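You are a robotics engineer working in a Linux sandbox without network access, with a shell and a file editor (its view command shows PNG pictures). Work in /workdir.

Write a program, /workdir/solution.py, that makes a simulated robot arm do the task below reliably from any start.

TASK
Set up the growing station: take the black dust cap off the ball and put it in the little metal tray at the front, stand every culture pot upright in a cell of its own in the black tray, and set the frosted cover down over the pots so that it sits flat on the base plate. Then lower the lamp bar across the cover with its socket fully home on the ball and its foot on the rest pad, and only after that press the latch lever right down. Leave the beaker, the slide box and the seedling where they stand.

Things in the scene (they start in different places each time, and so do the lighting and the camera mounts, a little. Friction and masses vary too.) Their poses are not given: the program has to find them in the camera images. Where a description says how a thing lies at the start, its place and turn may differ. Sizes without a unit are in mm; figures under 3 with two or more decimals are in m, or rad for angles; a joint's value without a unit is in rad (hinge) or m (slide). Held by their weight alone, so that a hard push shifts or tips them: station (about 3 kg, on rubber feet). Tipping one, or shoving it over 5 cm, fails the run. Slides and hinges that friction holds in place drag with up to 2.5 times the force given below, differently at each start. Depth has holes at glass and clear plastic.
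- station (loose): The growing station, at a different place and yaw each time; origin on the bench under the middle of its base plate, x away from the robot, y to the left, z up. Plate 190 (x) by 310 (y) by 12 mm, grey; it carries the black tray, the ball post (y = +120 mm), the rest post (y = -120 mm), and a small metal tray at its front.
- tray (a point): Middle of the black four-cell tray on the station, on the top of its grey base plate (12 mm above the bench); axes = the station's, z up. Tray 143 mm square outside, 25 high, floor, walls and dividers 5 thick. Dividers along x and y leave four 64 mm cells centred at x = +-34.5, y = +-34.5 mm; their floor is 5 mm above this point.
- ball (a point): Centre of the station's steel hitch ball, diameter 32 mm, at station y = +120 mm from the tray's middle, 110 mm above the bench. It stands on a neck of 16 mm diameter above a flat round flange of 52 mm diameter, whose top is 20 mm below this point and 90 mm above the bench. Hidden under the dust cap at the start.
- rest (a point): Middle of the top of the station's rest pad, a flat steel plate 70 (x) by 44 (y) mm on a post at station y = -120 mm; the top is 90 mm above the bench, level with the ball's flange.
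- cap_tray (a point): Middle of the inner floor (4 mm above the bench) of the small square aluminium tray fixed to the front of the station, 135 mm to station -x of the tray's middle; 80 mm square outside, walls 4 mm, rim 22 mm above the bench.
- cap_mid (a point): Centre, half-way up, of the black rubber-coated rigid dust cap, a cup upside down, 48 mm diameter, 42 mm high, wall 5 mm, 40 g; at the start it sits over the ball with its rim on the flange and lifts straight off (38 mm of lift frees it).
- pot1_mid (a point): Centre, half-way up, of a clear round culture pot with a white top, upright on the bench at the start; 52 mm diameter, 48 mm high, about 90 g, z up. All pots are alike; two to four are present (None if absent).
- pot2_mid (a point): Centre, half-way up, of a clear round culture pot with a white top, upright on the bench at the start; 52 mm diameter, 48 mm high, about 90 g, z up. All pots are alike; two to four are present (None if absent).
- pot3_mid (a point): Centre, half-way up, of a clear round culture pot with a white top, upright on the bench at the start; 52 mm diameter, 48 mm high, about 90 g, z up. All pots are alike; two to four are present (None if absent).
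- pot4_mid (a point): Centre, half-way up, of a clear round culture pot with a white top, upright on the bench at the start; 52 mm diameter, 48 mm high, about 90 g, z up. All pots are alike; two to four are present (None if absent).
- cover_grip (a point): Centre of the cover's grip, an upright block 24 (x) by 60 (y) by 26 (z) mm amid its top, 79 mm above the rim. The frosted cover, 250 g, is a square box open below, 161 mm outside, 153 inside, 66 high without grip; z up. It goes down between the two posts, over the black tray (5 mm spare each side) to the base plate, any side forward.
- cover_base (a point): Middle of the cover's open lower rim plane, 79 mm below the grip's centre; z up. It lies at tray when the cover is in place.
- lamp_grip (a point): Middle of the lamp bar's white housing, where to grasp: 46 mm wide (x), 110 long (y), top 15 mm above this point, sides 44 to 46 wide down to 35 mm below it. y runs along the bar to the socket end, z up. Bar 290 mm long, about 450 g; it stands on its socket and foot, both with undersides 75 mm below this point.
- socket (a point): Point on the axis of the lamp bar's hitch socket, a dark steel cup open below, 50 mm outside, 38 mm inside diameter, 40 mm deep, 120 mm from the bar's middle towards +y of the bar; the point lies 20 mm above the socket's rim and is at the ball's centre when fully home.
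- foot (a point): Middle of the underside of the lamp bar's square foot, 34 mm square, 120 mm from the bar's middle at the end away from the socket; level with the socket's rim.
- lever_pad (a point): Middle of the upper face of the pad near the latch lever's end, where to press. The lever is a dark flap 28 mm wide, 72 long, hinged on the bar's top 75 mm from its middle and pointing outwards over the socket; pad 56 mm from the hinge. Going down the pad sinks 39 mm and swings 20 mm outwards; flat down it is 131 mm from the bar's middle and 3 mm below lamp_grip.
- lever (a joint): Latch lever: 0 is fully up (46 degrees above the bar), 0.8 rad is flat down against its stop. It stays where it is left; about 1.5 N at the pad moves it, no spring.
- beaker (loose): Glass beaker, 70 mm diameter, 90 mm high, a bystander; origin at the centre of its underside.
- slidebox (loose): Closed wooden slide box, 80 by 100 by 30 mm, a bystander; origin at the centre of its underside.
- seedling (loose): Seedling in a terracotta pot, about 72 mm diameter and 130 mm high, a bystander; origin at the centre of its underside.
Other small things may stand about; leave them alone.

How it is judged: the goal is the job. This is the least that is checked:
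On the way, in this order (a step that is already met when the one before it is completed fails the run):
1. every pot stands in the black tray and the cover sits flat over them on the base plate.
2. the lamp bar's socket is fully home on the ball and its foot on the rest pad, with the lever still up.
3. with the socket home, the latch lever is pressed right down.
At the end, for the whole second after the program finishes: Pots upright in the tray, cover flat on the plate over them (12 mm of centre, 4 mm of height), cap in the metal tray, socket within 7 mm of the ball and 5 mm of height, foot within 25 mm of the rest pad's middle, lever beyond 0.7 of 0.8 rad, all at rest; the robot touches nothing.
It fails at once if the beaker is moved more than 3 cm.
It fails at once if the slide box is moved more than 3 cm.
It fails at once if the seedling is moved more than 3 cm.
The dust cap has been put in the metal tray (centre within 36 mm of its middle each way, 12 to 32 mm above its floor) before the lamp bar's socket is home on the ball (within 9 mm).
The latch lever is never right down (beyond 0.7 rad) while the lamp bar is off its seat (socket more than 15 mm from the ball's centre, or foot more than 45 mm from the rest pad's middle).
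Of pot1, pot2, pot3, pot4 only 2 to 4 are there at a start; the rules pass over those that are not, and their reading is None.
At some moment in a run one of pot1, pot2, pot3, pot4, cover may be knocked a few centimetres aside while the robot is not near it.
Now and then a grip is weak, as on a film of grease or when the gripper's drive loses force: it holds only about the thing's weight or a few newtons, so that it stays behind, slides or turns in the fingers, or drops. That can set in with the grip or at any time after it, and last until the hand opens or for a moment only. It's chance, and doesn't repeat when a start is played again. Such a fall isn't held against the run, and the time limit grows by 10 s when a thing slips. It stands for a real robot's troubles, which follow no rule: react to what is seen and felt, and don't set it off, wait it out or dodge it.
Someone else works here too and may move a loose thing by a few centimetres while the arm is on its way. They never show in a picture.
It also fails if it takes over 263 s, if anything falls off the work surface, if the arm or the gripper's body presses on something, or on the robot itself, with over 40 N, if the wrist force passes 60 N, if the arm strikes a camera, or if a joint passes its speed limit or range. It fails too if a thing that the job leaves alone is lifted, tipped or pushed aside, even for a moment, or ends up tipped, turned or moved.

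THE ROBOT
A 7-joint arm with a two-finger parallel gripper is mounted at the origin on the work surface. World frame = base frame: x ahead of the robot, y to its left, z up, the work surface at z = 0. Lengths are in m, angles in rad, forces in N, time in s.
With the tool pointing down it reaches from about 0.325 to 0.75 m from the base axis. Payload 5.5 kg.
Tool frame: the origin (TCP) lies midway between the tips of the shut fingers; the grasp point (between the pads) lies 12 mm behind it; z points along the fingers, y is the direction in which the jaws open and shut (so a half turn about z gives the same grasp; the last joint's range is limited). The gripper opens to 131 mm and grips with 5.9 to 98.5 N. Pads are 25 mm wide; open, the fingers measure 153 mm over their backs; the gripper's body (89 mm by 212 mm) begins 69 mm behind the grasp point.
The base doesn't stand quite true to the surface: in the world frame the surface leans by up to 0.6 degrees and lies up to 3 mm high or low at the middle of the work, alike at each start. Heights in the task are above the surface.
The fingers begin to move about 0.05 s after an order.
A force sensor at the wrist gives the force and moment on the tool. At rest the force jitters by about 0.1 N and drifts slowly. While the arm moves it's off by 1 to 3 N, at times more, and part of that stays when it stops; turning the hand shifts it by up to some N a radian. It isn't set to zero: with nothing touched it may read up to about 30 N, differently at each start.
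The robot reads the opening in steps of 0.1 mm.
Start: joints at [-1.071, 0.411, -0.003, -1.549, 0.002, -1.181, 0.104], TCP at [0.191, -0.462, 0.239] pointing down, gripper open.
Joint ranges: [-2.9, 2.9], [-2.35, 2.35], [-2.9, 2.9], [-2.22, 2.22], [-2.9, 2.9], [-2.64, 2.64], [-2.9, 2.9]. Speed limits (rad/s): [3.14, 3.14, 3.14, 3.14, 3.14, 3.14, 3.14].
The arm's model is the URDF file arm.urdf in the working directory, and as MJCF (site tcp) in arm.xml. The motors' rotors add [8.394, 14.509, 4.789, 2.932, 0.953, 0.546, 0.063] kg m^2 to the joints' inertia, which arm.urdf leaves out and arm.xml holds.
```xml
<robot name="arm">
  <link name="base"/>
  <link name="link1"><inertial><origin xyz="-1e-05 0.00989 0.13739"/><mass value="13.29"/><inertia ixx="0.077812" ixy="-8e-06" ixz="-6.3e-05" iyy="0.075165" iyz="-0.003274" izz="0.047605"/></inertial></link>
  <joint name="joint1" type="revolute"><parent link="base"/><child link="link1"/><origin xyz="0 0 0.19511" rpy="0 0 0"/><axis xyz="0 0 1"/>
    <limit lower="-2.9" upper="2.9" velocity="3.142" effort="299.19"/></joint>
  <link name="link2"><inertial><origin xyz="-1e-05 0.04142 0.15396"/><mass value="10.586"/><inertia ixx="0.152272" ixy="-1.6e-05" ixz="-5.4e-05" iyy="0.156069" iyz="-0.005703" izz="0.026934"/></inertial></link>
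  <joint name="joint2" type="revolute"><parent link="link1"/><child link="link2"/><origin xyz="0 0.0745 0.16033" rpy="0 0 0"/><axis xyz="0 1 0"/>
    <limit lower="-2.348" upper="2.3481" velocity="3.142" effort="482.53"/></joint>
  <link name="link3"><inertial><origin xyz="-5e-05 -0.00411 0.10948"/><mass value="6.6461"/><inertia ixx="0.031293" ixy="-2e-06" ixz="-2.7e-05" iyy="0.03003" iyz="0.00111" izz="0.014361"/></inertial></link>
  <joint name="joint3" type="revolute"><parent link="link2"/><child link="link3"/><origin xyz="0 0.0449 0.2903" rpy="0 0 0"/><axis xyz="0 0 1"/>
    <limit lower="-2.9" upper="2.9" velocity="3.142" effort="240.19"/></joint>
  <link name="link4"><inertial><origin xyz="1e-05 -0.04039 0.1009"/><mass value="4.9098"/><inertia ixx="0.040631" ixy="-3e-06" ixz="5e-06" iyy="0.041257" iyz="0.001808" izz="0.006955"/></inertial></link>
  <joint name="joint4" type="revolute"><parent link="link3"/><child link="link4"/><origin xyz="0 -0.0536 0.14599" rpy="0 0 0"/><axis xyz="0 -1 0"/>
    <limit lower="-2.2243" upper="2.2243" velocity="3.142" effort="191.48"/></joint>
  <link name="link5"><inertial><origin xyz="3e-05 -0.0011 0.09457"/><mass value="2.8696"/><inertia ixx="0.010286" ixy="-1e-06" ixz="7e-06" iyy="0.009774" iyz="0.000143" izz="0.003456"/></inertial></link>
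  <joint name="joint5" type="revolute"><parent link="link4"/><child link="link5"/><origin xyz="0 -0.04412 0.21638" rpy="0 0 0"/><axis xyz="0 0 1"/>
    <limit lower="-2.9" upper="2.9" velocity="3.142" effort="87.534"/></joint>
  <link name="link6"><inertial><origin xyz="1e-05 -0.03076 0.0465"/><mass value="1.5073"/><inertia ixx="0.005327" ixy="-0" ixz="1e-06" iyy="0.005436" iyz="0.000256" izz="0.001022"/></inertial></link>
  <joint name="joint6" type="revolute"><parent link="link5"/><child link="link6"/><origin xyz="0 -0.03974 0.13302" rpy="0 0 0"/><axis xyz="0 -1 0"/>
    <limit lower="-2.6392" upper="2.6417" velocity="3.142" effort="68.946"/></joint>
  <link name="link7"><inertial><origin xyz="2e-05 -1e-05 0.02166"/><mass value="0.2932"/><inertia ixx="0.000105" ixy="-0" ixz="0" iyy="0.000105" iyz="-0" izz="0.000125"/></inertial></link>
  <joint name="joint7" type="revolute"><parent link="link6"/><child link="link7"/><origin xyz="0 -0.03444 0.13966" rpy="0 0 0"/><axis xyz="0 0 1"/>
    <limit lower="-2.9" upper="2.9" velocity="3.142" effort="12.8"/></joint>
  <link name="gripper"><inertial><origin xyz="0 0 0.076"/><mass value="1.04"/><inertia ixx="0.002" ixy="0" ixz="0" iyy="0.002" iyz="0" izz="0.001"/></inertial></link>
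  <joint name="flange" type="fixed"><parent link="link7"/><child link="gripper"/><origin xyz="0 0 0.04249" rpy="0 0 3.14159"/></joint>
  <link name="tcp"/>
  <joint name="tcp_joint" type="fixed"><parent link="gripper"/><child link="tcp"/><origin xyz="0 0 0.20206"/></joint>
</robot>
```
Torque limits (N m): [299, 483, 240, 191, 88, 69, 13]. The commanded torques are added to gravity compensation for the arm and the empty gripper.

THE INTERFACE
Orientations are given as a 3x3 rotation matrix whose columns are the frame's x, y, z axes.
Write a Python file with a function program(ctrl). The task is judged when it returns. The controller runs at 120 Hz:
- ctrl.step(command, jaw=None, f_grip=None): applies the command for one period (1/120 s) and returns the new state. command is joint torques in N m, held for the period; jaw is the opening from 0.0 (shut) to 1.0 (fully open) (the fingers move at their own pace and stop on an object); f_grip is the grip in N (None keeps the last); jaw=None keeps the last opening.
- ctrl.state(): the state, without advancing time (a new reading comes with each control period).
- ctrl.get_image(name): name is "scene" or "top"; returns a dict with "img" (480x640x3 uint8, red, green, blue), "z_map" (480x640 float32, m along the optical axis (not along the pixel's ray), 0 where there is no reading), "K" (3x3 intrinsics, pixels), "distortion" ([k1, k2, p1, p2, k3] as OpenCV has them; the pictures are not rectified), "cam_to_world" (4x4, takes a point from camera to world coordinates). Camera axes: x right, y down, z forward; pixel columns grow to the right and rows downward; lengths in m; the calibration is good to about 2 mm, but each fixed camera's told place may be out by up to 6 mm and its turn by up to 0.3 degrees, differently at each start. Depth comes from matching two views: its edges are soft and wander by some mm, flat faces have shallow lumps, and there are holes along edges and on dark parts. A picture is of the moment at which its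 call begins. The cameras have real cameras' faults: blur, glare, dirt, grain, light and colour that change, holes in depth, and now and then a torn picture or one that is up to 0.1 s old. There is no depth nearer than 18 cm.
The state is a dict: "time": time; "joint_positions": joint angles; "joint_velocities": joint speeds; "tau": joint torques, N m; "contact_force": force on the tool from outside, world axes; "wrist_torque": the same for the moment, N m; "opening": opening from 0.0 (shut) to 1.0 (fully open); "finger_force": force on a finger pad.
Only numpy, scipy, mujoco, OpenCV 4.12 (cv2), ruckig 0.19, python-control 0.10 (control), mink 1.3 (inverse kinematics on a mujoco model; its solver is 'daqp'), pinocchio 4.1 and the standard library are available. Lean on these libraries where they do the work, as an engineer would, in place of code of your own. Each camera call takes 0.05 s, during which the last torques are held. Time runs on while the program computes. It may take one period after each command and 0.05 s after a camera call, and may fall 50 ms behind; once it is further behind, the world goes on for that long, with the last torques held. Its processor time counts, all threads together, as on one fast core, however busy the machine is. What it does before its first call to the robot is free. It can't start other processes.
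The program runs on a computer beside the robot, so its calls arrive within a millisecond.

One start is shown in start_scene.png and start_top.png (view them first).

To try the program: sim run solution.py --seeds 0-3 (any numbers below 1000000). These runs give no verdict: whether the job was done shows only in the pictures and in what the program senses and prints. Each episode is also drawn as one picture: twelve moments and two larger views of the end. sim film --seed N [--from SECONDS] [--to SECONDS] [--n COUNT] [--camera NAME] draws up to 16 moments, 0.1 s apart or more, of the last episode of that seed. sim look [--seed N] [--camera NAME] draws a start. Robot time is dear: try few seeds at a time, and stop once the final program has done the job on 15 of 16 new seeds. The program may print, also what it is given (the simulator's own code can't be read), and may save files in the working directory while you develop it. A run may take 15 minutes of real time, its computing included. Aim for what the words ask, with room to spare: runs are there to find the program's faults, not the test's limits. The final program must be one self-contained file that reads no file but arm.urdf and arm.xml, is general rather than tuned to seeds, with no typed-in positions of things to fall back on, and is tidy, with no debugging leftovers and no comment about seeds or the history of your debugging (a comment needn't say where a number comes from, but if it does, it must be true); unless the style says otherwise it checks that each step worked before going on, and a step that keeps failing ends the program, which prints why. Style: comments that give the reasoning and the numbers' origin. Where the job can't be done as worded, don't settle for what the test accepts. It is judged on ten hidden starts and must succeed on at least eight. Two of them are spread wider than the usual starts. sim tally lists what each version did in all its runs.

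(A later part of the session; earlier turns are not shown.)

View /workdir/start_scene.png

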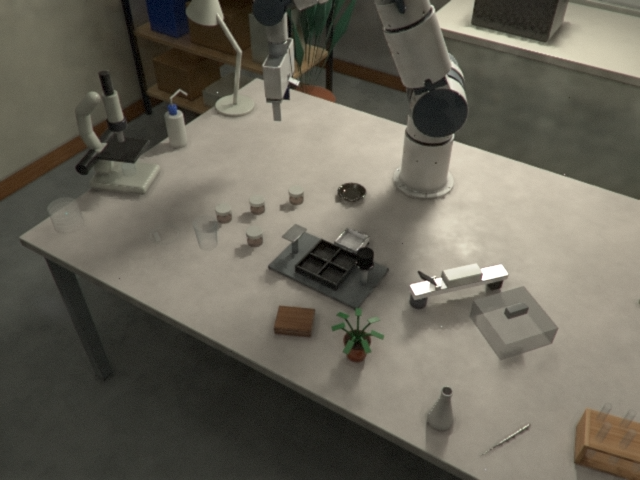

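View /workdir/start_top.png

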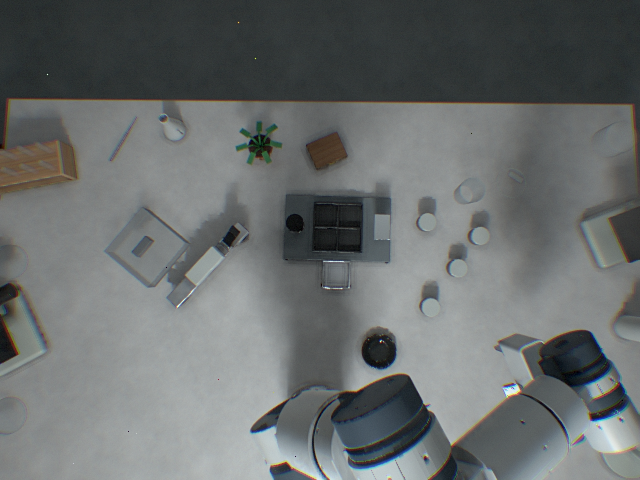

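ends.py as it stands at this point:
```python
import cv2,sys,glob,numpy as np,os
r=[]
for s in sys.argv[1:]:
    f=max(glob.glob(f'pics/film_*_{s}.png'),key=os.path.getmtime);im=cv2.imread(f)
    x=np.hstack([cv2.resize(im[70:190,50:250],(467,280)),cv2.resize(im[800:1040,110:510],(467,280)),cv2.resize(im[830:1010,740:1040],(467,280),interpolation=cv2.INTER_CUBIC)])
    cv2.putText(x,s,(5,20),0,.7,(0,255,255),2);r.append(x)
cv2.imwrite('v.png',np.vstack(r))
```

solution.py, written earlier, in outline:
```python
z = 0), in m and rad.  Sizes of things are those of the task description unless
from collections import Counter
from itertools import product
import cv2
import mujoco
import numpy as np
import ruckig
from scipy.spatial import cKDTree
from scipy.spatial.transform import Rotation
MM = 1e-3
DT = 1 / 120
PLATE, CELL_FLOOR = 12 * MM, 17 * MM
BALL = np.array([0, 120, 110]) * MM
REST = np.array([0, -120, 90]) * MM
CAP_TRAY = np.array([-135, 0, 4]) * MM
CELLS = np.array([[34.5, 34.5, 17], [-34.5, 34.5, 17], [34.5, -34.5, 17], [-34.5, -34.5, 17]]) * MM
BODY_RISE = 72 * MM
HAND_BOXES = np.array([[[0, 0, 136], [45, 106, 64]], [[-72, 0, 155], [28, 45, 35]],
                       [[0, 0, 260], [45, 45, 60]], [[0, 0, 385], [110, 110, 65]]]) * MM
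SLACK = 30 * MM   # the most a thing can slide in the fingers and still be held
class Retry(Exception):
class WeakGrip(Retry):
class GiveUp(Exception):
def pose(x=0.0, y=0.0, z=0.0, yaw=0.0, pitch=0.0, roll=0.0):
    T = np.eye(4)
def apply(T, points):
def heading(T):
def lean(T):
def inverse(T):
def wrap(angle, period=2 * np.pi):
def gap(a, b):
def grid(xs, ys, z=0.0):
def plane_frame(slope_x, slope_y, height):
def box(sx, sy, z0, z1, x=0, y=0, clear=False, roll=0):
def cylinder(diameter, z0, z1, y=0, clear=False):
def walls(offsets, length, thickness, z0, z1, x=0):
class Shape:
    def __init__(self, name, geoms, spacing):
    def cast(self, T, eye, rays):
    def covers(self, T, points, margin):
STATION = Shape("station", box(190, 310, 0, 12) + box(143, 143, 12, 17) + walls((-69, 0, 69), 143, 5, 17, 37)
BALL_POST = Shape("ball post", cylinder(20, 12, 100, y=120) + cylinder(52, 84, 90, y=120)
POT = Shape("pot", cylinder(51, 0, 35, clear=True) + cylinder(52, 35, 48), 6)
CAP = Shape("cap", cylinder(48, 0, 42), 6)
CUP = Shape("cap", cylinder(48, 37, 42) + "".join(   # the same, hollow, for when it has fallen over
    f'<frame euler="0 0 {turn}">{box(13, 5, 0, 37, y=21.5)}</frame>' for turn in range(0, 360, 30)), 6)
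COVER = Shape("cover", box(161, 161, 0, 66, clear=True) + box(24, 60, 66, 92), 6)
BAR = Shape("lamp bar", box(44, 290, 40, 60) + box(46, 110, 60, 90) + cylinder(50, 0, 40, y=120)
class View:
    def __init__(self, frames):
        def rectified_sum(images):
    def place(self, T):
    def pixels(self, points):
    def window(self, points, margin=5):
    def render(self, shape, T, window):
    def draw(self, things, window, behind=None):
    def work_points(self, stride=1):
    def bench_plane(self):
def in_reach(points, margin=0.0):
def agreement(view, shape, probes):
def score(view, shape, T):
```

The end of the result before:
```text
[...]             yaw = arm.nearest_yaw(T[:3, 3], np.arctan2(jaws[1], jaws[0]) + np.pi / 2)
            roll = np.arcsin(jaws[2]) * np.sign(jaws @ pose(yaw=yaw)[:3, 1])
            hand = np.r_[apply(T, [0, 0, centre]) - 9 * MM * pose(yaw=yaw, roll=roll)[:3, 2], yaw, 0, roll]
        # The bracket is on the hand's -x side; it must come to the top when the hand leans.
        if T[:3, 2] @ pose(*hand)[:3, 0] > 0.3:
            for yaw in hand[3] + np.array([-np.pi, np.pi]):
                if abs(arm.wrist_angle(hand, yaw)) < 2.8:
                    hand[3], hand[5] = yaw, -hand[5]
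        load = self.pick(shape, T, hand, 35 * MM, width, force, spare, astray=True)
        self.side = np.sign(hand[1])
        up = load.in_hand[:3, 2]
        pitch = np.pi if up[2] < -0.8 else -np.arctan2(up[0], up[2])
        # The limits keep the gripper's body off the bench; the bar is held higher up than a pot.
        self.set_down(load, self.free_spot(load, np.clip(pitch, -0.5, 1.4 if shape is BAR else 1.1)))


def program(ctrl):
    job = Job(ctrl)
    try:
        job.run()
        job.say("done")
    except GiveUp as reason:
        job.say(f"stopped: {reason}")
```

```bash
cd /workdir; cat > fz.py <<'E'
from solution import *
import glob
for f in sorted(glob.glob('data/r*.npy')):
    L=np.load(f);F=L[0,21:24].copy();U=F.copy();J=[]
    for r in L:
        F+=.5*(r[21:24]-F);U+=.06*(F-U);J.append(np.linalg.norm(F-U))
    J=np.array(J);v=np.r_[0,np.linalg.norm(np.diff(L[:,1:4],axis=0),axis=1)*120];k=v>.1
    print(f,np.percentile(J[k],[99,99.9,100]).round(1))
class C:
    def state(s): return dict(time=0,joint_positions=np.array([-1.071,.411,0,-1.549,0,-1.181,.104]),joint_velocities=np.zeros(7),contact_force=np.zeros(3),opening=1,finger_force=0)
a=Arm(C());rng=np.random.default_rng(0);n=[0,0];bad=0;jump=0
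def servo(t):
    global jump
    jump=max(jump,np.linalg.norm(np.array(t[:3])-a.target[:3])*120);a.target=np.array(t,float);n[0]+=1
a.servo=servo;a.trouble=lambda j:Retry('x') if n[0]==n[1] else None
for i in range(12000):
    r,th=rng.uniform(.35,.78),rng.uniform(-1.5,1.5);p=np.array([r*np.cos(th),r*np.sin(th),rng.uniform(.02,.25),rng.uniform(-3,3),0,0]);m=rng.integers(6);t=a.target.copy()
    if m==0: t[2]=p[2]
    if m==1: t=p
    if m==2: t=t+rng.normal(size=6)*10.**rng.integers(-16,-3,6)
    if m==3: t[2]=p[2];t=t+rng.normal(size=6)*10.**rng.integers(-16,-3,6)
    if m==4: t[4]=rng.uniform(0,1.2)
    n[:]=0,(rng.integers(1,150) if rng.random()<.3 else -1)
    try: a.move(t[:3],*t[3:],speed=rng.choice([1,.75,.5]))
    except Retry: pass
    except Exception as e: bad+=1;last=(m,n[:],str(e)[:200])
print(bad,jump,last if bad else '')
E
python3 fz.py
```

```text
data/r02349.npy [4.4 5.9 6.7]
data/r08188.npy [4.8 6.  6.5]
data/r27872.npy [4.1 4.9 5.2]
data/r31217.npy [ 5.2 10.4 11.3]
data/r70368.npy [4.9 6.2 7.1]
0 0.9946765825143923
```

```bash
cd /workdir; md5sum solution.py; sim run solution.py --seeds 200-207 > o1.txt; grep -v "feel for\|socket.*XX\|drawn" o1.txt; python3 ends.py 200 201 202 203; cp v.png v2.png; python3 ends.py 204 205 206 207
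```

View /workdir/v2.png

View /workdir/v.png

```text
8caeff955dee6a43fe11c8015d4be4e0  solution.py
seed 200: ran (127.32 s, 5.57 s of it while the program computed)
  peaks (forces smoothed over 0.04 s; joint_speed as a share of its limit): {'wrist_N': 8.71, 'joint_speed': 0.6}
  printed:
      14.2 s  move the cap
      38.9 s  put pot 1 in
      43.8 s    the grip is weak; taking it afresh
      44.7 s    the grip is weak; taking it afresh
      57.6 s  put pot 2 in
      71.0 s  put pot 3 in
      86.9 s  put the cover on
     101.5 s  put the lamp bar on
     116.4 s    socket 1 mm from the ball's centre, foot 1 mm from the pad's middle
     116.4 s  press the lever
     125.7 s    socket 1 mm from the ball's centre, foot 2 mm from the pad's middle
     125.7 s  done
seed 201: ran (138.77 s, 6.38 s of it while the program computed)
  peaks (forces smoothed over 0.04 s; joint_speed as a share of its limit): {'wrist_N': 9.05, 'joint_speed': 0.6}; upsets: ['pot3 knocked at 10.1 s']
  printed:
      13.5 s  move the cap
      38.5 s  put pot 1 in
      43.4 s    the grip is weak; taking it afresh
      53.5 s  put pot 2 in
      66.8 s  put pot 3 in
      82.7 s  put pot 4 in
      96.2 s  put the cover on
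     101.2 s    the grip is weak; taking it afresh
     111.8 s  put the lamp bar on
     127.5 s    socket 2 mm from the ball's centre, foot 3 mm from the pad's middle
     127.5 s  press the lever
     137.2 s    socket 1 mm from the ball's centre, foot 3 mm from the pad's middle
     137.2 s  done
seed 202: ran (134.45 s, 6.67 s of it while the program computed)
  peaks (forces smoothed over 0.04 s; joint_speed as a share of its limit): {'wrist_N': 9.2, 'joint_speed': 0.6}; upsets: ['pot1 knocked at 31.5 s']
  printed:
      13.4 s  move the cap
      38.2 s  put pot 1 in
      52.2 s  put pot 2 in
      65.2 s  put pot 3 in
      78.2 s  put pot 4 in
      93.0 s  put the cover on
     107.9 s  put the lamp bar on
     123.6 s    socket 1 mm from the ball's centre, foot 1 mm from the pad's middle
     123.6 s  press the lever
     132.8 s    socket 2 mm from the ball's centre, foot 1 mm from the pad's middle
     132.8 s  done
seed 203: ran (106.92 s, 5.29 s of it while the program computed)
  peaks (forces smoothed over 0.04 s; joint_speed as a share of its limit): {'wrist_N': 9.04, 'joint_speed': 0.6}; upsets: ['pot1 was moved 23 mm at 4.7 s', 'cover knocked at 13.7 s']
  printed:
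      13.6 s  move the cap
      39.2 s  put pot 1 in
      53.5 s  put pot 2 in
      67.0 s  put the cover on
      81.2 s  put the lamp bar on
      95.6 s    socket 2 mm from the ball's centre, foot 1 mm from the pad's middle
      95.6 s  press the lever
     105.3 s    socket 1 mm from the ball's centre, foot 1 mm from the pad's middle
     105.3 s  done
seed 204: ran (126.33 s, 6.85 s of it while the program computed)
  peaks (forces smoothed over 0.04 s; joint_speed as a share of its limit): {'wrist_N': 9.46, 'joint_speed': 0.6}; upsets: ['pot1 knocked at 22.3 s']
  printed:
      14.0 s  move the cap
      38.9 s  put pot 1 in
      54.6 s  put pot 2 in
      67.5 s  put pot 3 in
      72.9 s    the grip is weak; taking it afresh
      84.3 s  put the cover on
      99.1 s  put the lamp bar on
     103.9 s    the grip is weak; taking it afresh
     114.9 s    socket 1 mm from the ball's centre, foot 1 mm from the pad's middle
     114.9 s  press the lever
     124.7 s    socket 2 mm from the ball's centre, foot 1 mm from the pad's middle
     124.7 s  done
seed 205: ran (133.93 s, 6.58 s of it while the program computed)
  peaks (forces smoothed over 0.04 s; joint_speed as a share of its limit): {'wrist_N': 8.65, 'joint_speed': 0.6}; upsets: ['pot1 was moved 21 mm at 4.4 s', 'pot1 knocked at 12.6 s']
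  printed:
      13.8 s  move the cap
      39.0 s  put pot 1 in
      52.9 s  put pot 2 in
      66.4 s  put pot 3 in
      80.3 s  put pot 4 in
      94.3 s  put the cover on
     108.6 s  put the lamp bar on
     123.1 s    socket 2 mm from the ball's centre, foot 2 mm from the pad's middle
     123.1 s  press the lever
     132.3 s    socket 3 mm from the ball's centre, foot 2 mm from the pad's middle
     132.3 s  done
seed 206: ran (136.4 s, 6.97 s of it while the program computed)
  peaks (forces smoothed over 0.04 s; joint_speed as a share of its limit): {'wrist_N': 8.9, 'joint_speed': 0.6}; upsets: ['pot1 was moved 22 mm at 4.5 s', 'pot3 knocked at 64.9 s']
  printed:
      13.1 s  move the cap
      38.9 s  put pot 1 in
      53.2 s  put pot 2 in
      66.8 s  put pot 3 in
      80.4 s  put pot 4 in
      94.6 s  put the cover on
     108.9 s  put the lamp bar on
     114.0 s    the grip is weak; taking it afresh
     125.6 s    socket 2 mm from the ball's centre, foot 2 mm from the pad's middle
     125.6 s  press the lever
     134.8 s    socket 1 mm from the ball's centre, foot 1 mm from the pad's middle
     134.8 s  done
seed 207: ran (122.4 s, 5.64 s of it while the program computed)
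  peaks (forces smoothed over 0.04 s; joint_speed as a share of its limit): {'wrist_N': 9.16, 'joint_speed': 0.6}; upsets: ['pot2 was moved 16 mm at 4.4 s', 'pot4 knocked at 50.7 s']
  printed:
      13.8 s  move the cap
      38.7 s  put pot 1 in
      52.4 s  put pot 2 in
      65.6 s  put pot 3 in
      82.1 s  put the cover on
      96.5 s  put the lamp bar on
     111.5 s    socket 1 mm from the ball's centre, foot 1 mm from the pad's middle
     111.5 s  press the lever
     120.8 s    socket 1 mm from the ball's centre, foot 2 mm from the pad's middle
     120.8 s  done
8 run
```

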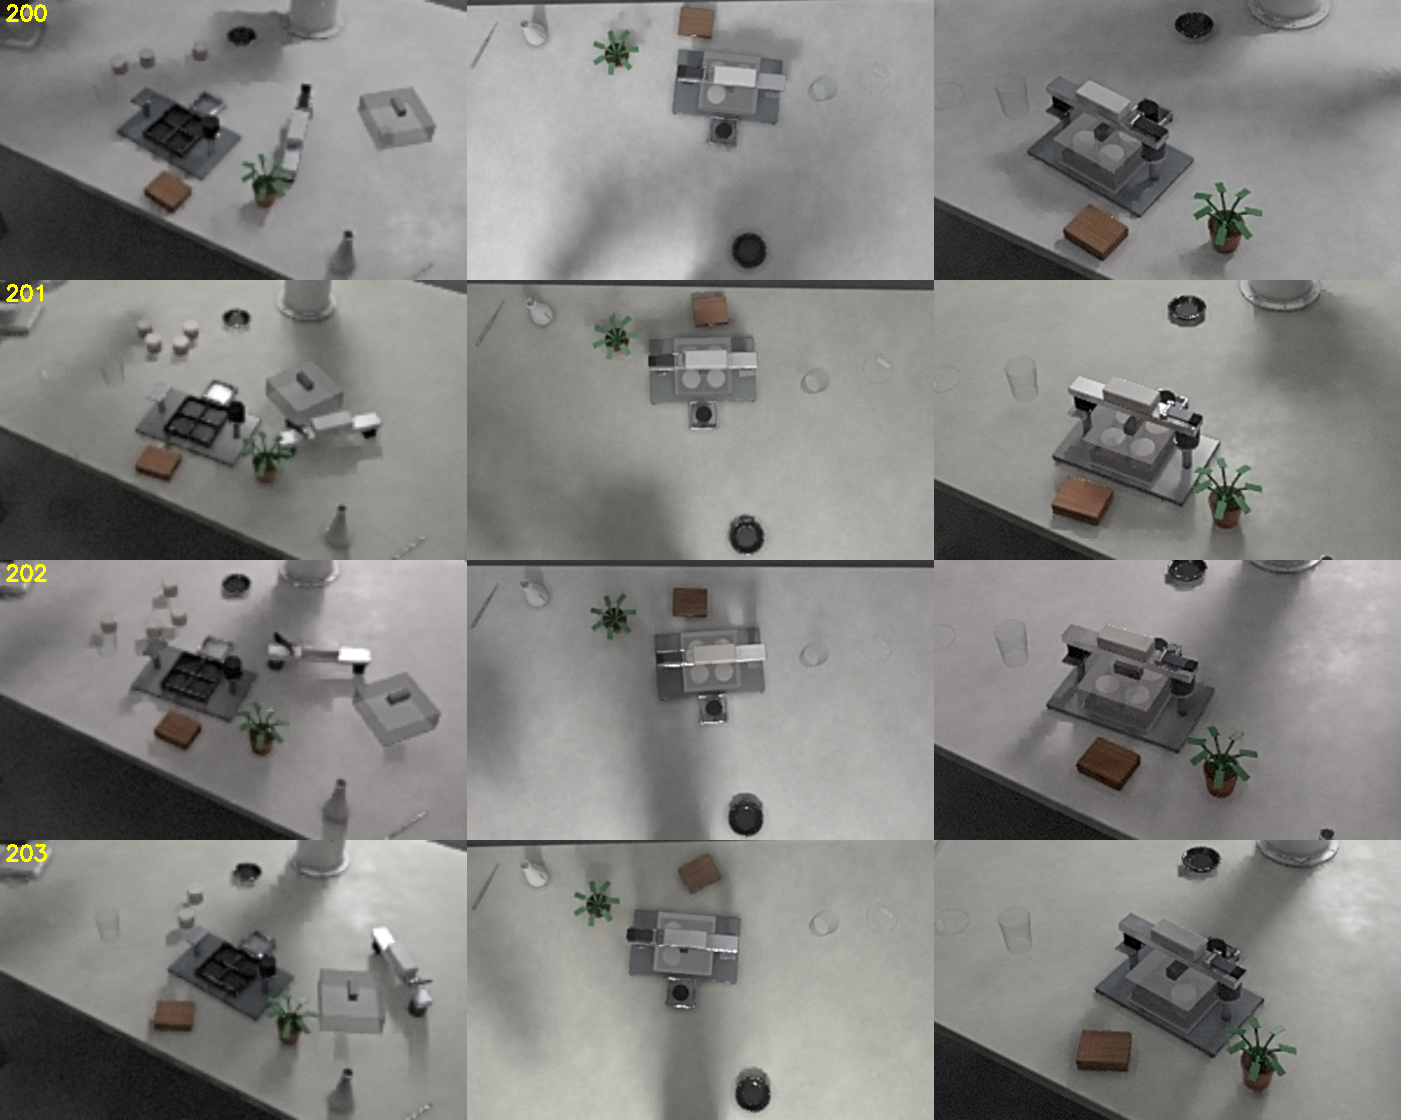

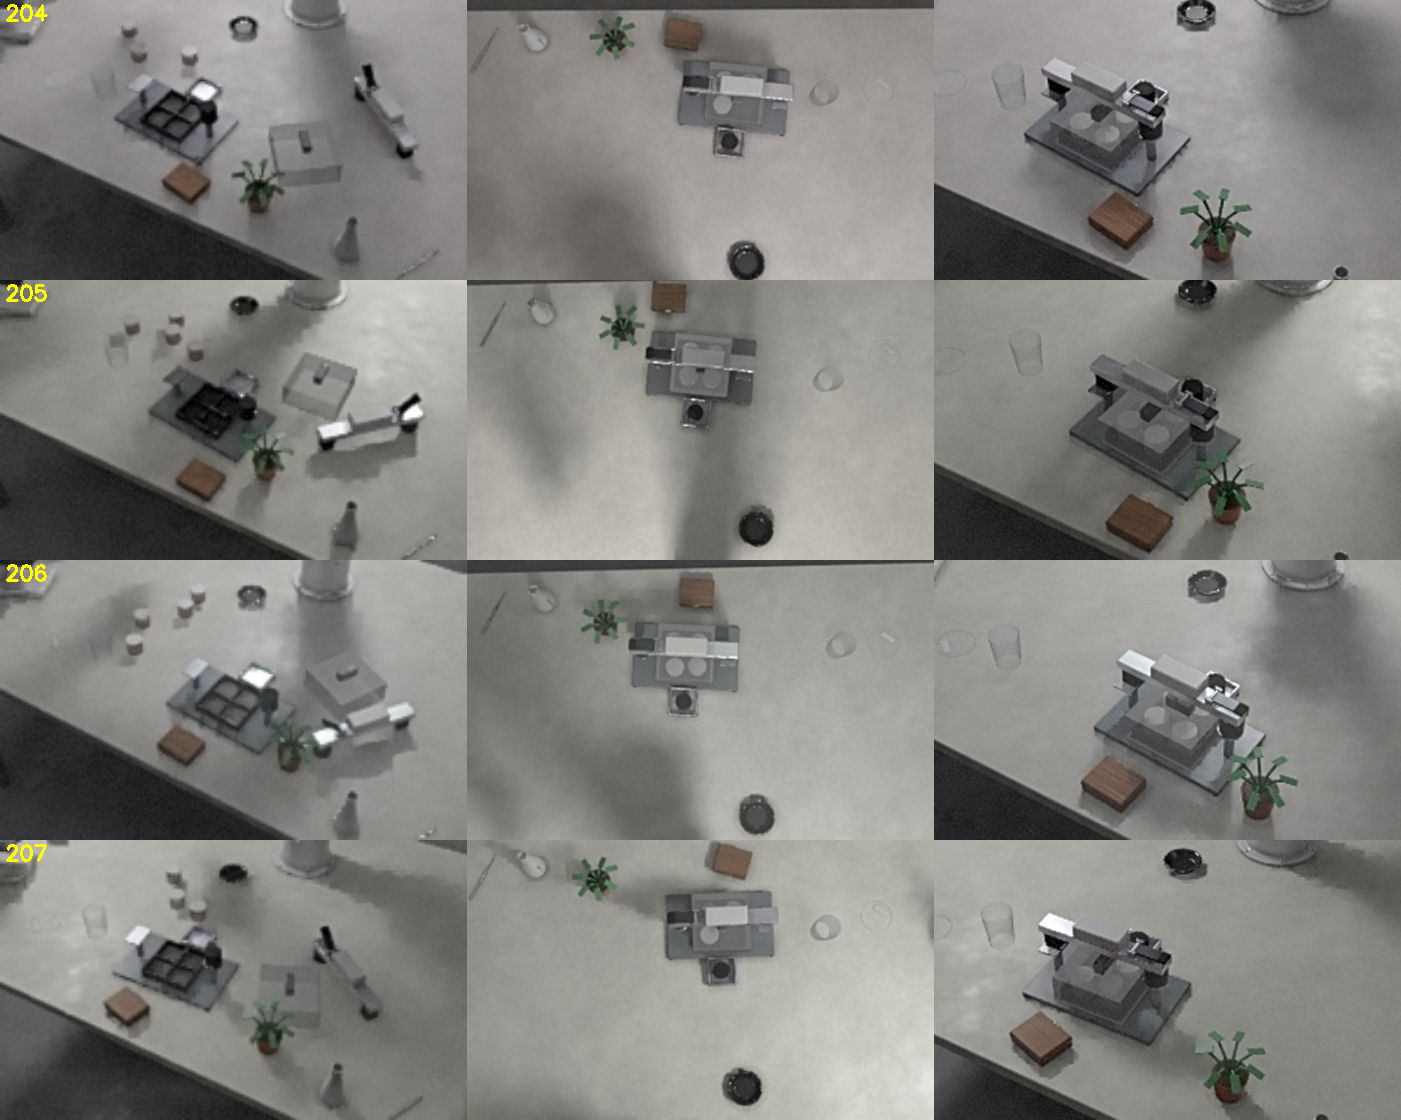

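```bash
cd /workdir; sim run solution.py --seeds 208-215 > o2.txt; grep -v "feel for\|drawn" o2.txt; python3 ends.py 208 209 210 211; cp v.png v2.png; python3 ends.py 212 213 214 215
```

View /workdir/v2.png

View /workdir/v.png

```text
seed 208: ran (105.66 s, 4.83 s of it while the program computed)
  peaks (forces smoothed over 0.04 s; joint_speed as a share of its limit): {'wrist_N': 9.47, 'joint_speed': 0.6}; upsets: ['pot1 knocked at 29.3 s']
  printed:
      13.4 s  move the cap
      38.3 s  put pot 1 in
      51.9 s  put pot 2 in
      65.2 s  put the cover on
      79.5 s  put the lamp bar on
      94.1 s    socket 0 mm from the ball's centre, foot 2 mm from the pad's middle
      94.1 s  press the lever
     104.0 s    socket 0 mm from the ball's centre, foot 2 mm from the pad's middle
     104.0 s  done
seed 209: ran (134.07 s, 6.5 s of it while the program computed)
  peaks (forces smoothed over 0.04 s; joint_speed as a share of its limit): {'wrist_N': 8.63, 'joint_speed': 0.6}
  printed:
      13.8 s  move the cap
      39.1 s  put pot 1 in
      52.4 s  put pot 2 in
      65.5 s  put pot 3 in
      79.0 s  put pot 4 in
      93.4 s  put the cover on
     108.1 s  put the lamp bar on
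     122.7 s    socket 2 mm from the ball's centre, foot 2 mm from the pad's middle
     122.7 s  press the lever
     132.4 s    socket 2 mm from the ball's centre, foot 1 mm from the pad's middle
     132.4 s  done
seed 210: ran (131.57 s, 6.8 s of it while the program computed)
  peaks (forces smoothed over 0.04 s; joint_speed as a share of its limit): {'wrist_N': 9.82, 'joint_speed': 0.6}; upsets: ['pot1 was moved 23 mm at 4.4 s', 'pot2 knocked at 44.1 s']
  printed:
      13.4 s  move the cap
      37.7 s  put pot 1 in
      51.0 s  put pot 2 in
      64.6 s  put pot 3 in
      78.1 s  put pot 4 in
      91.5 s  put the cover on
     106.5 s  put the lamp bar on
     120.7 s    socket 0 mm from the ball's centre, foot 1 mm from the pad's middle
     120.7 s  press the lever
     129.9 s    socket 0 mm from the ball's centre, foot 1 mm from the pad's middle
     129.9 s  done
seed 211: ran (118.59 s, 5.78 s of it while the program computed)
  peaks (forces smoothed over 0.04 s; joint_speed as a share of its limit): {'wrist_N': 8.74, 'joint_speed': 0.6}; upsets: ['pot1 was moved 22 mm at 4.2 s', 'cover knocked at 26.3 s']
  printed:
      12.4 s  move the cap
      36.9 s  put pot 1 in
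      50.4 s  put pot 2 in
      64.0 s  put pot 3 in
      78.1 s  put the cover on
      92.5 s  put the lamp bar on
     107.7 s    socket 0 mm from the ball's centre, foot 0 mm from the pad's middle
     107.7 s  press the lever
     117.0 s    socket 0 mm from the ball's centre, foot 0 mm from the pad's middle
     117.0 s  done
seed 212: ran (120.77 s, 5.68 s of it while the program computed)
  peaks (forces smoothed over 0.04 s; joint_speed as a share of its limit): {'wrist_N': 9.5, 'joint_speed': 0.61}
  printed:
      13.2 s  move the cap
      37.4 s  put pot 1 in
      50.5 s  put pot 2 in
      63.7 s  put pot 3 in
      68.9 s    the grip is weak; taking it afresh
      78.7 s  put the cover on
      93.7 s  put the lamp bar on
     109.8 s    socket 2 mm from the ball's centre, foot 2 mm from the pad's middle
     109.8 s  press the lever
     119.2 s    socket 1 mm from the ball's centre, foot 1 mm from the pad's middle
     119.2 s  done
seed 213: ran (148.83 s, 7.0 s of it while the program computed)
  peaks (forces smoothed over 0.04 s; joint_speed as a share of its limit): {'wrist_N': 9.33, 'joint_speed': 0.6}
  printed:
      13.5 s  move the cap
      19.4 s    the grip has gone weak; setting it down
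      19.8 s    it fell out of the hand
      23.4 s  move the cap
      48.4 s  put pot 1 in
      65.0 s  put pot 2 in
      78.4 s  put pot 3 in
      94.3 s  put pot 4 in
     108.1 s  put the cover on
     122.7 s  put the lamp bar on
     137.6 s    socket 0 mm from the ball's centre, foot 0 mm from the pad's middle
     137.6 s  press the lever
     147.2 s    socket 0 mm from the ball's centre, foot 0 mm from the pad's middle
     147.2 s  done
seed 214: ran (120.49 s, 5.7 s of it while the program computed)
  peaks (forces smoothed over 0.04 s; joint_speed as a share of its limit): {'wrist_N': 9.36, 'joint_speed': 0.6}; upsets: ['pot1 was moved 24 mm at 4.3 s', 'cover knocked at 20.5 s']
  printed:
      13.6 s  move the cap
      38.5 s  put pot 1 in
      52.0 s  put pot 2 in
      65.0 s  put pot 3 in
      78.6 s  put the cover on
      93.3 s  put the lamp bar on
     109.3 s    socket 2 mm from the ball's centre, foot 2 mm from the pad's middle
     109.3 s  press the lever
     118.9 s    socket 1 mm from the ball's centre, foot 1 mm from the pad's middle
     118.9 s  done
seed 215: ran (112.97 s, 5.26 s of it while the program computed)
  peaks (forces smoothed over 0.04 s; joint_speed as a share of its limit): {'wrist_N': 9.42, 'joint_speed': 0.6}; upsets: ['pot3 was moved 25 mm at 4.4 s', 'pot3 knocked at 51.8 s']
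  printed:
      12.8 s  move the cap
      37.6 s  put pot 1 in
      51.1 s  put pot 2 in
      53.4 s    the pot has been moved
      57.3 s  put pot 2 in
      72.3 s  put the cover on
      86.8 s  put the lamp bar on
     101.7 s    socket 1 mm from the ball's centre, foot 1 mm from the pad's middle
     101.7 s  press the lever
     111.4 s    socket 1 mm from the ball's centre, foot 1 mm from the pad's middle
     111.4 s  done
8 run
```

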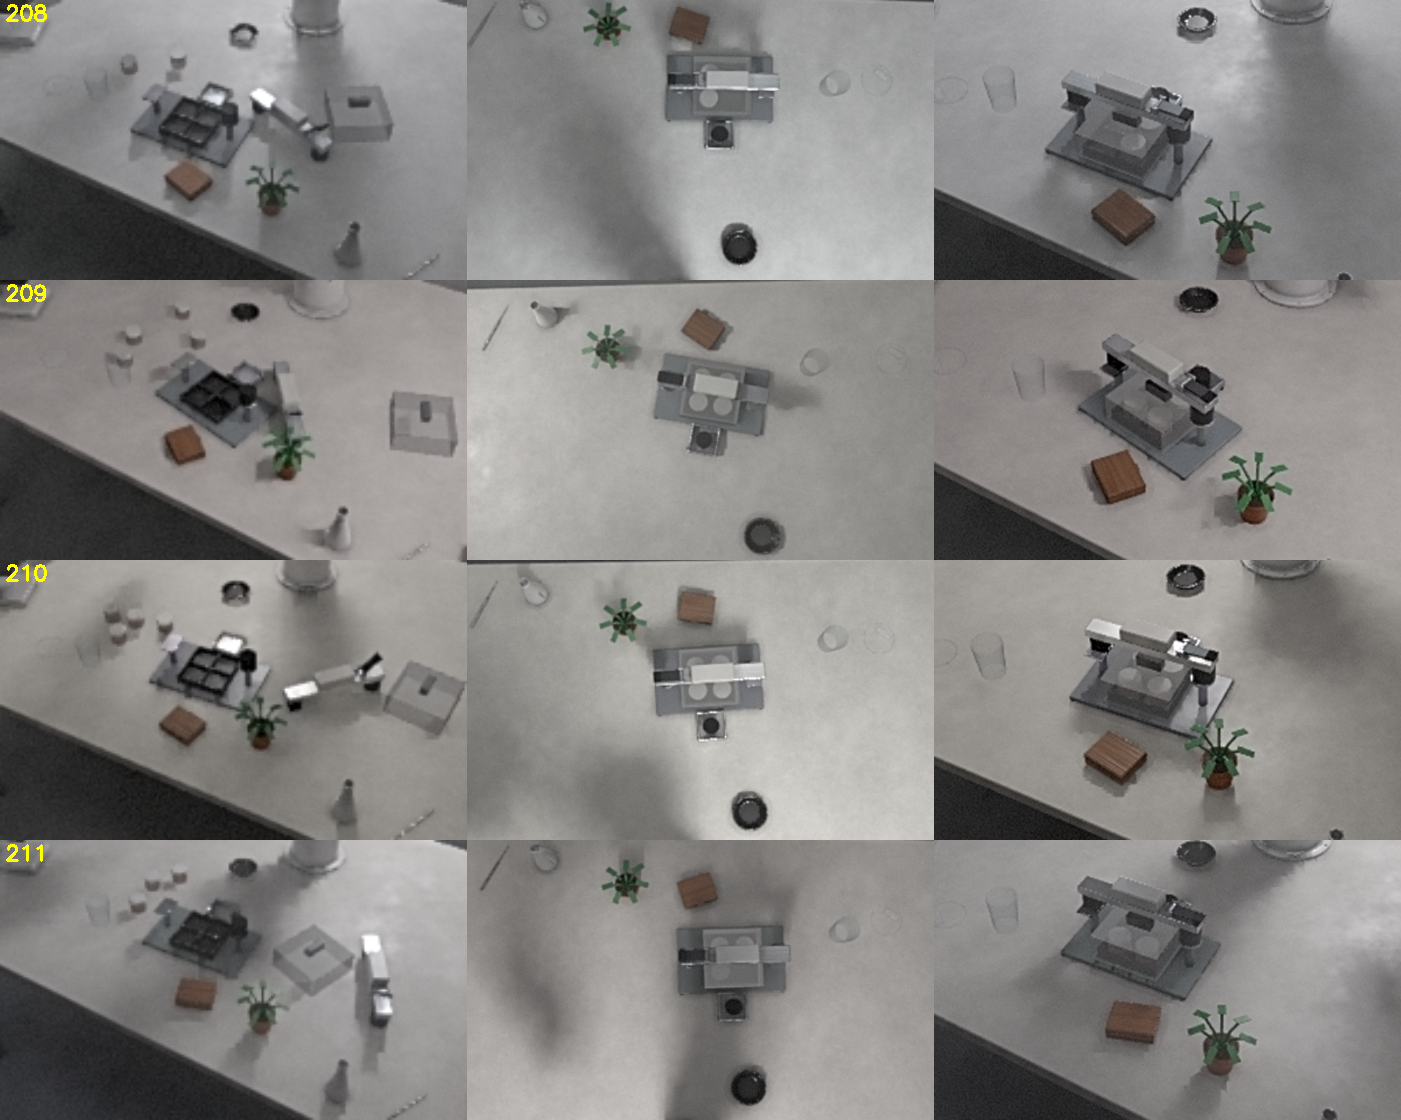

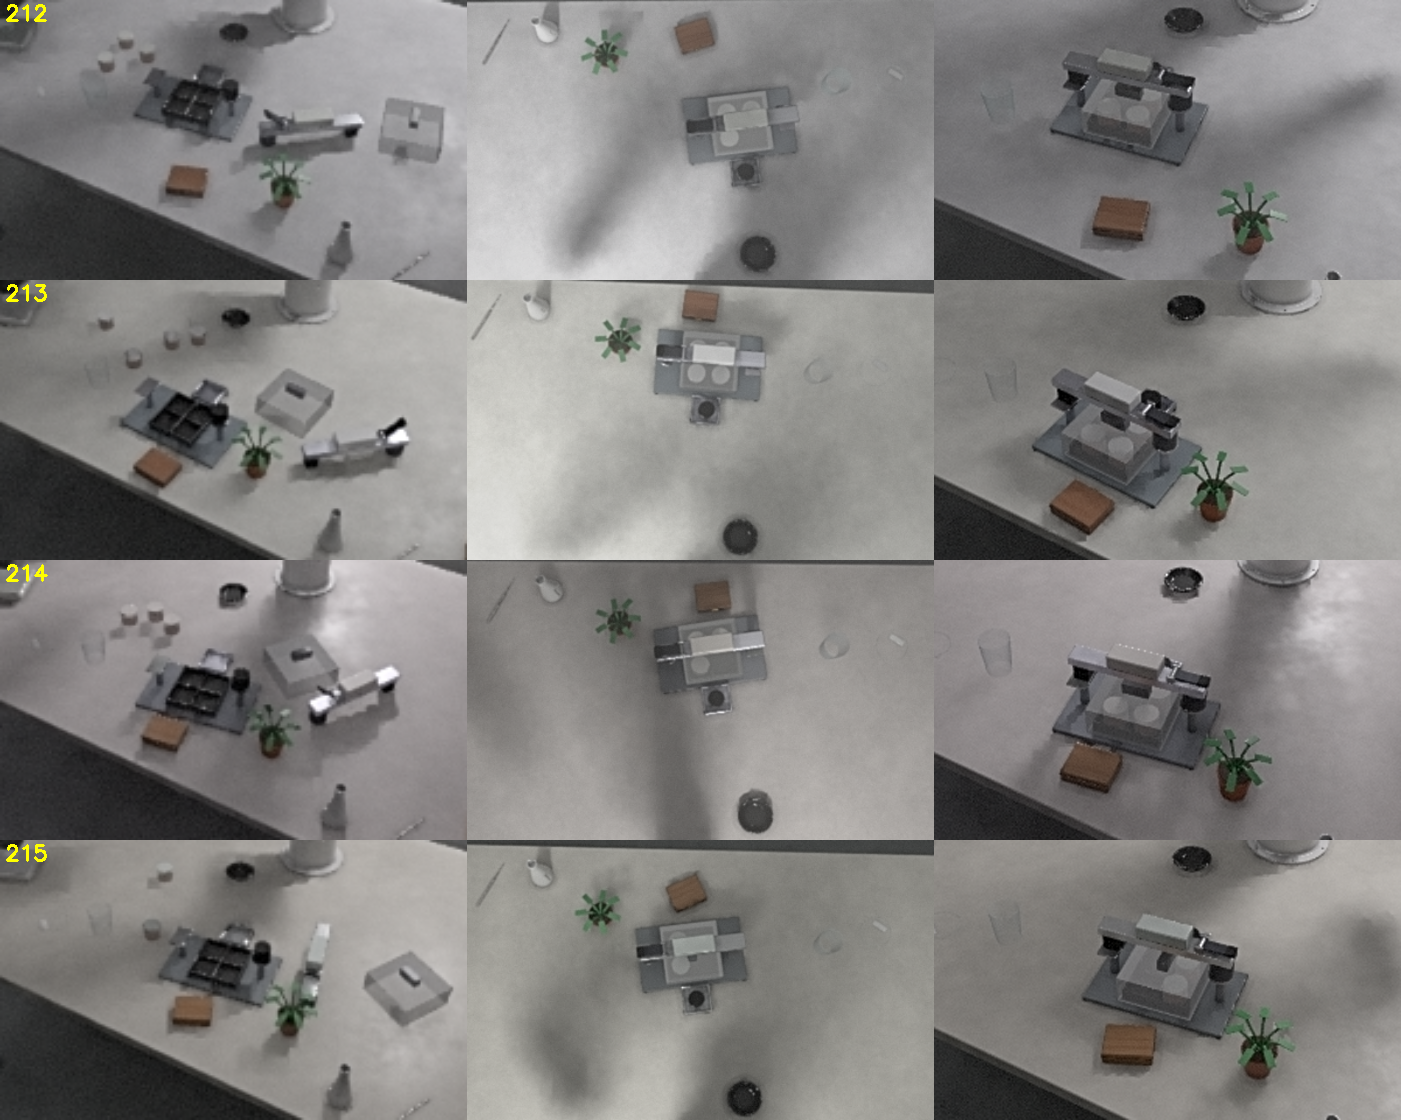

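```bash
cd /workdir; md5sum solution.py; grep -n -i "print(\|seed[^s]\|open(\|debug\|todo" solution.py; sim tally solution.py | tail -12; mkdir -p devtools; mv an*.py t[0-9].py e[0-9].py ed.py p[12].py head.py job.py v1.py cap.py dyn*.py dev.py inj.py kin.py fz.py ld.py off.py pl.py viz.py ends.py plans.txt o*.txt v*.png data devtools/; rm -rf __pycache__; ls
```

```text
8caeff955dee6a43fe11c8015d4be4e0  solution.py
553:        print(f"{self.state['time']:6.1f} s  {text}")
1115:        # Nothing tall beside the station may be in the hand's way: it could be the beaker or the seedling.
version 1, cap.py: 2 runs, on seeds 0-1; peak wrist force 1 N, highest fall 0 mm, largest shift of a thing to be left alone 0 mm
version 2, cap.py: 10 runs, on seeds 2-11; peak wrist force 1 N, highest fall 0 mm, largest shift of a thing to be left alone 0 mm
version 3, dyn.py: 1 runs, on seeds 0; peak wrist force 0 N, highest fall 0 mm, largest shift of a thing to be left alone 0 mm
version 4, dyn.py: 1 runs, on seeds 0; peak wrist force 2 N, highest fall 0 mm, largest shift of a thing to be left alone 0 mm
version 5, dyn.py: 1 runs, on seeds 0; peak wrist force 2 N, highest fall 0 mm, largest shift of a thing to be left alone 0 mm
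version 6, dyn2.py: 1 runs, on seeds 0; peak wrist force 10 N, highest fall 0 mm, largest shift of a thing to be left alone 0 mm
version 7, dev.py: 5 runs, on seeds 0-4; peak wrist force 15 N, highest fall 2 mm, largest shift of a thing to be left alone 0 mm
version 8, inj.py: 4 runs, on seeds 1-4; peak wrist force 26 N, highest fall 93 mm, largest shift of a thing to be left alone 0 mm
version 9, inj.py: 4 runs, on seeds 1-4; peak wrist force 9 N, highest fall 62 mm, largest shift of a thing to be left alone 1 mm
version 10, solution.py: 4 runs, on seeds 100-103; peak wrist force 10 N, highest fall 0 mm, largest shift of a thing to be left alone 0 mm
version 11, solution.py as it stands: 16 runs, on seeds 200-215; peak wrist force 10 N, highest fall 17 mm, largest shift of a thing to be left alone 0 mm
arm.urdf
arm.xml
devtools
pics
solution.py
start_scene.png
start_top.png
```

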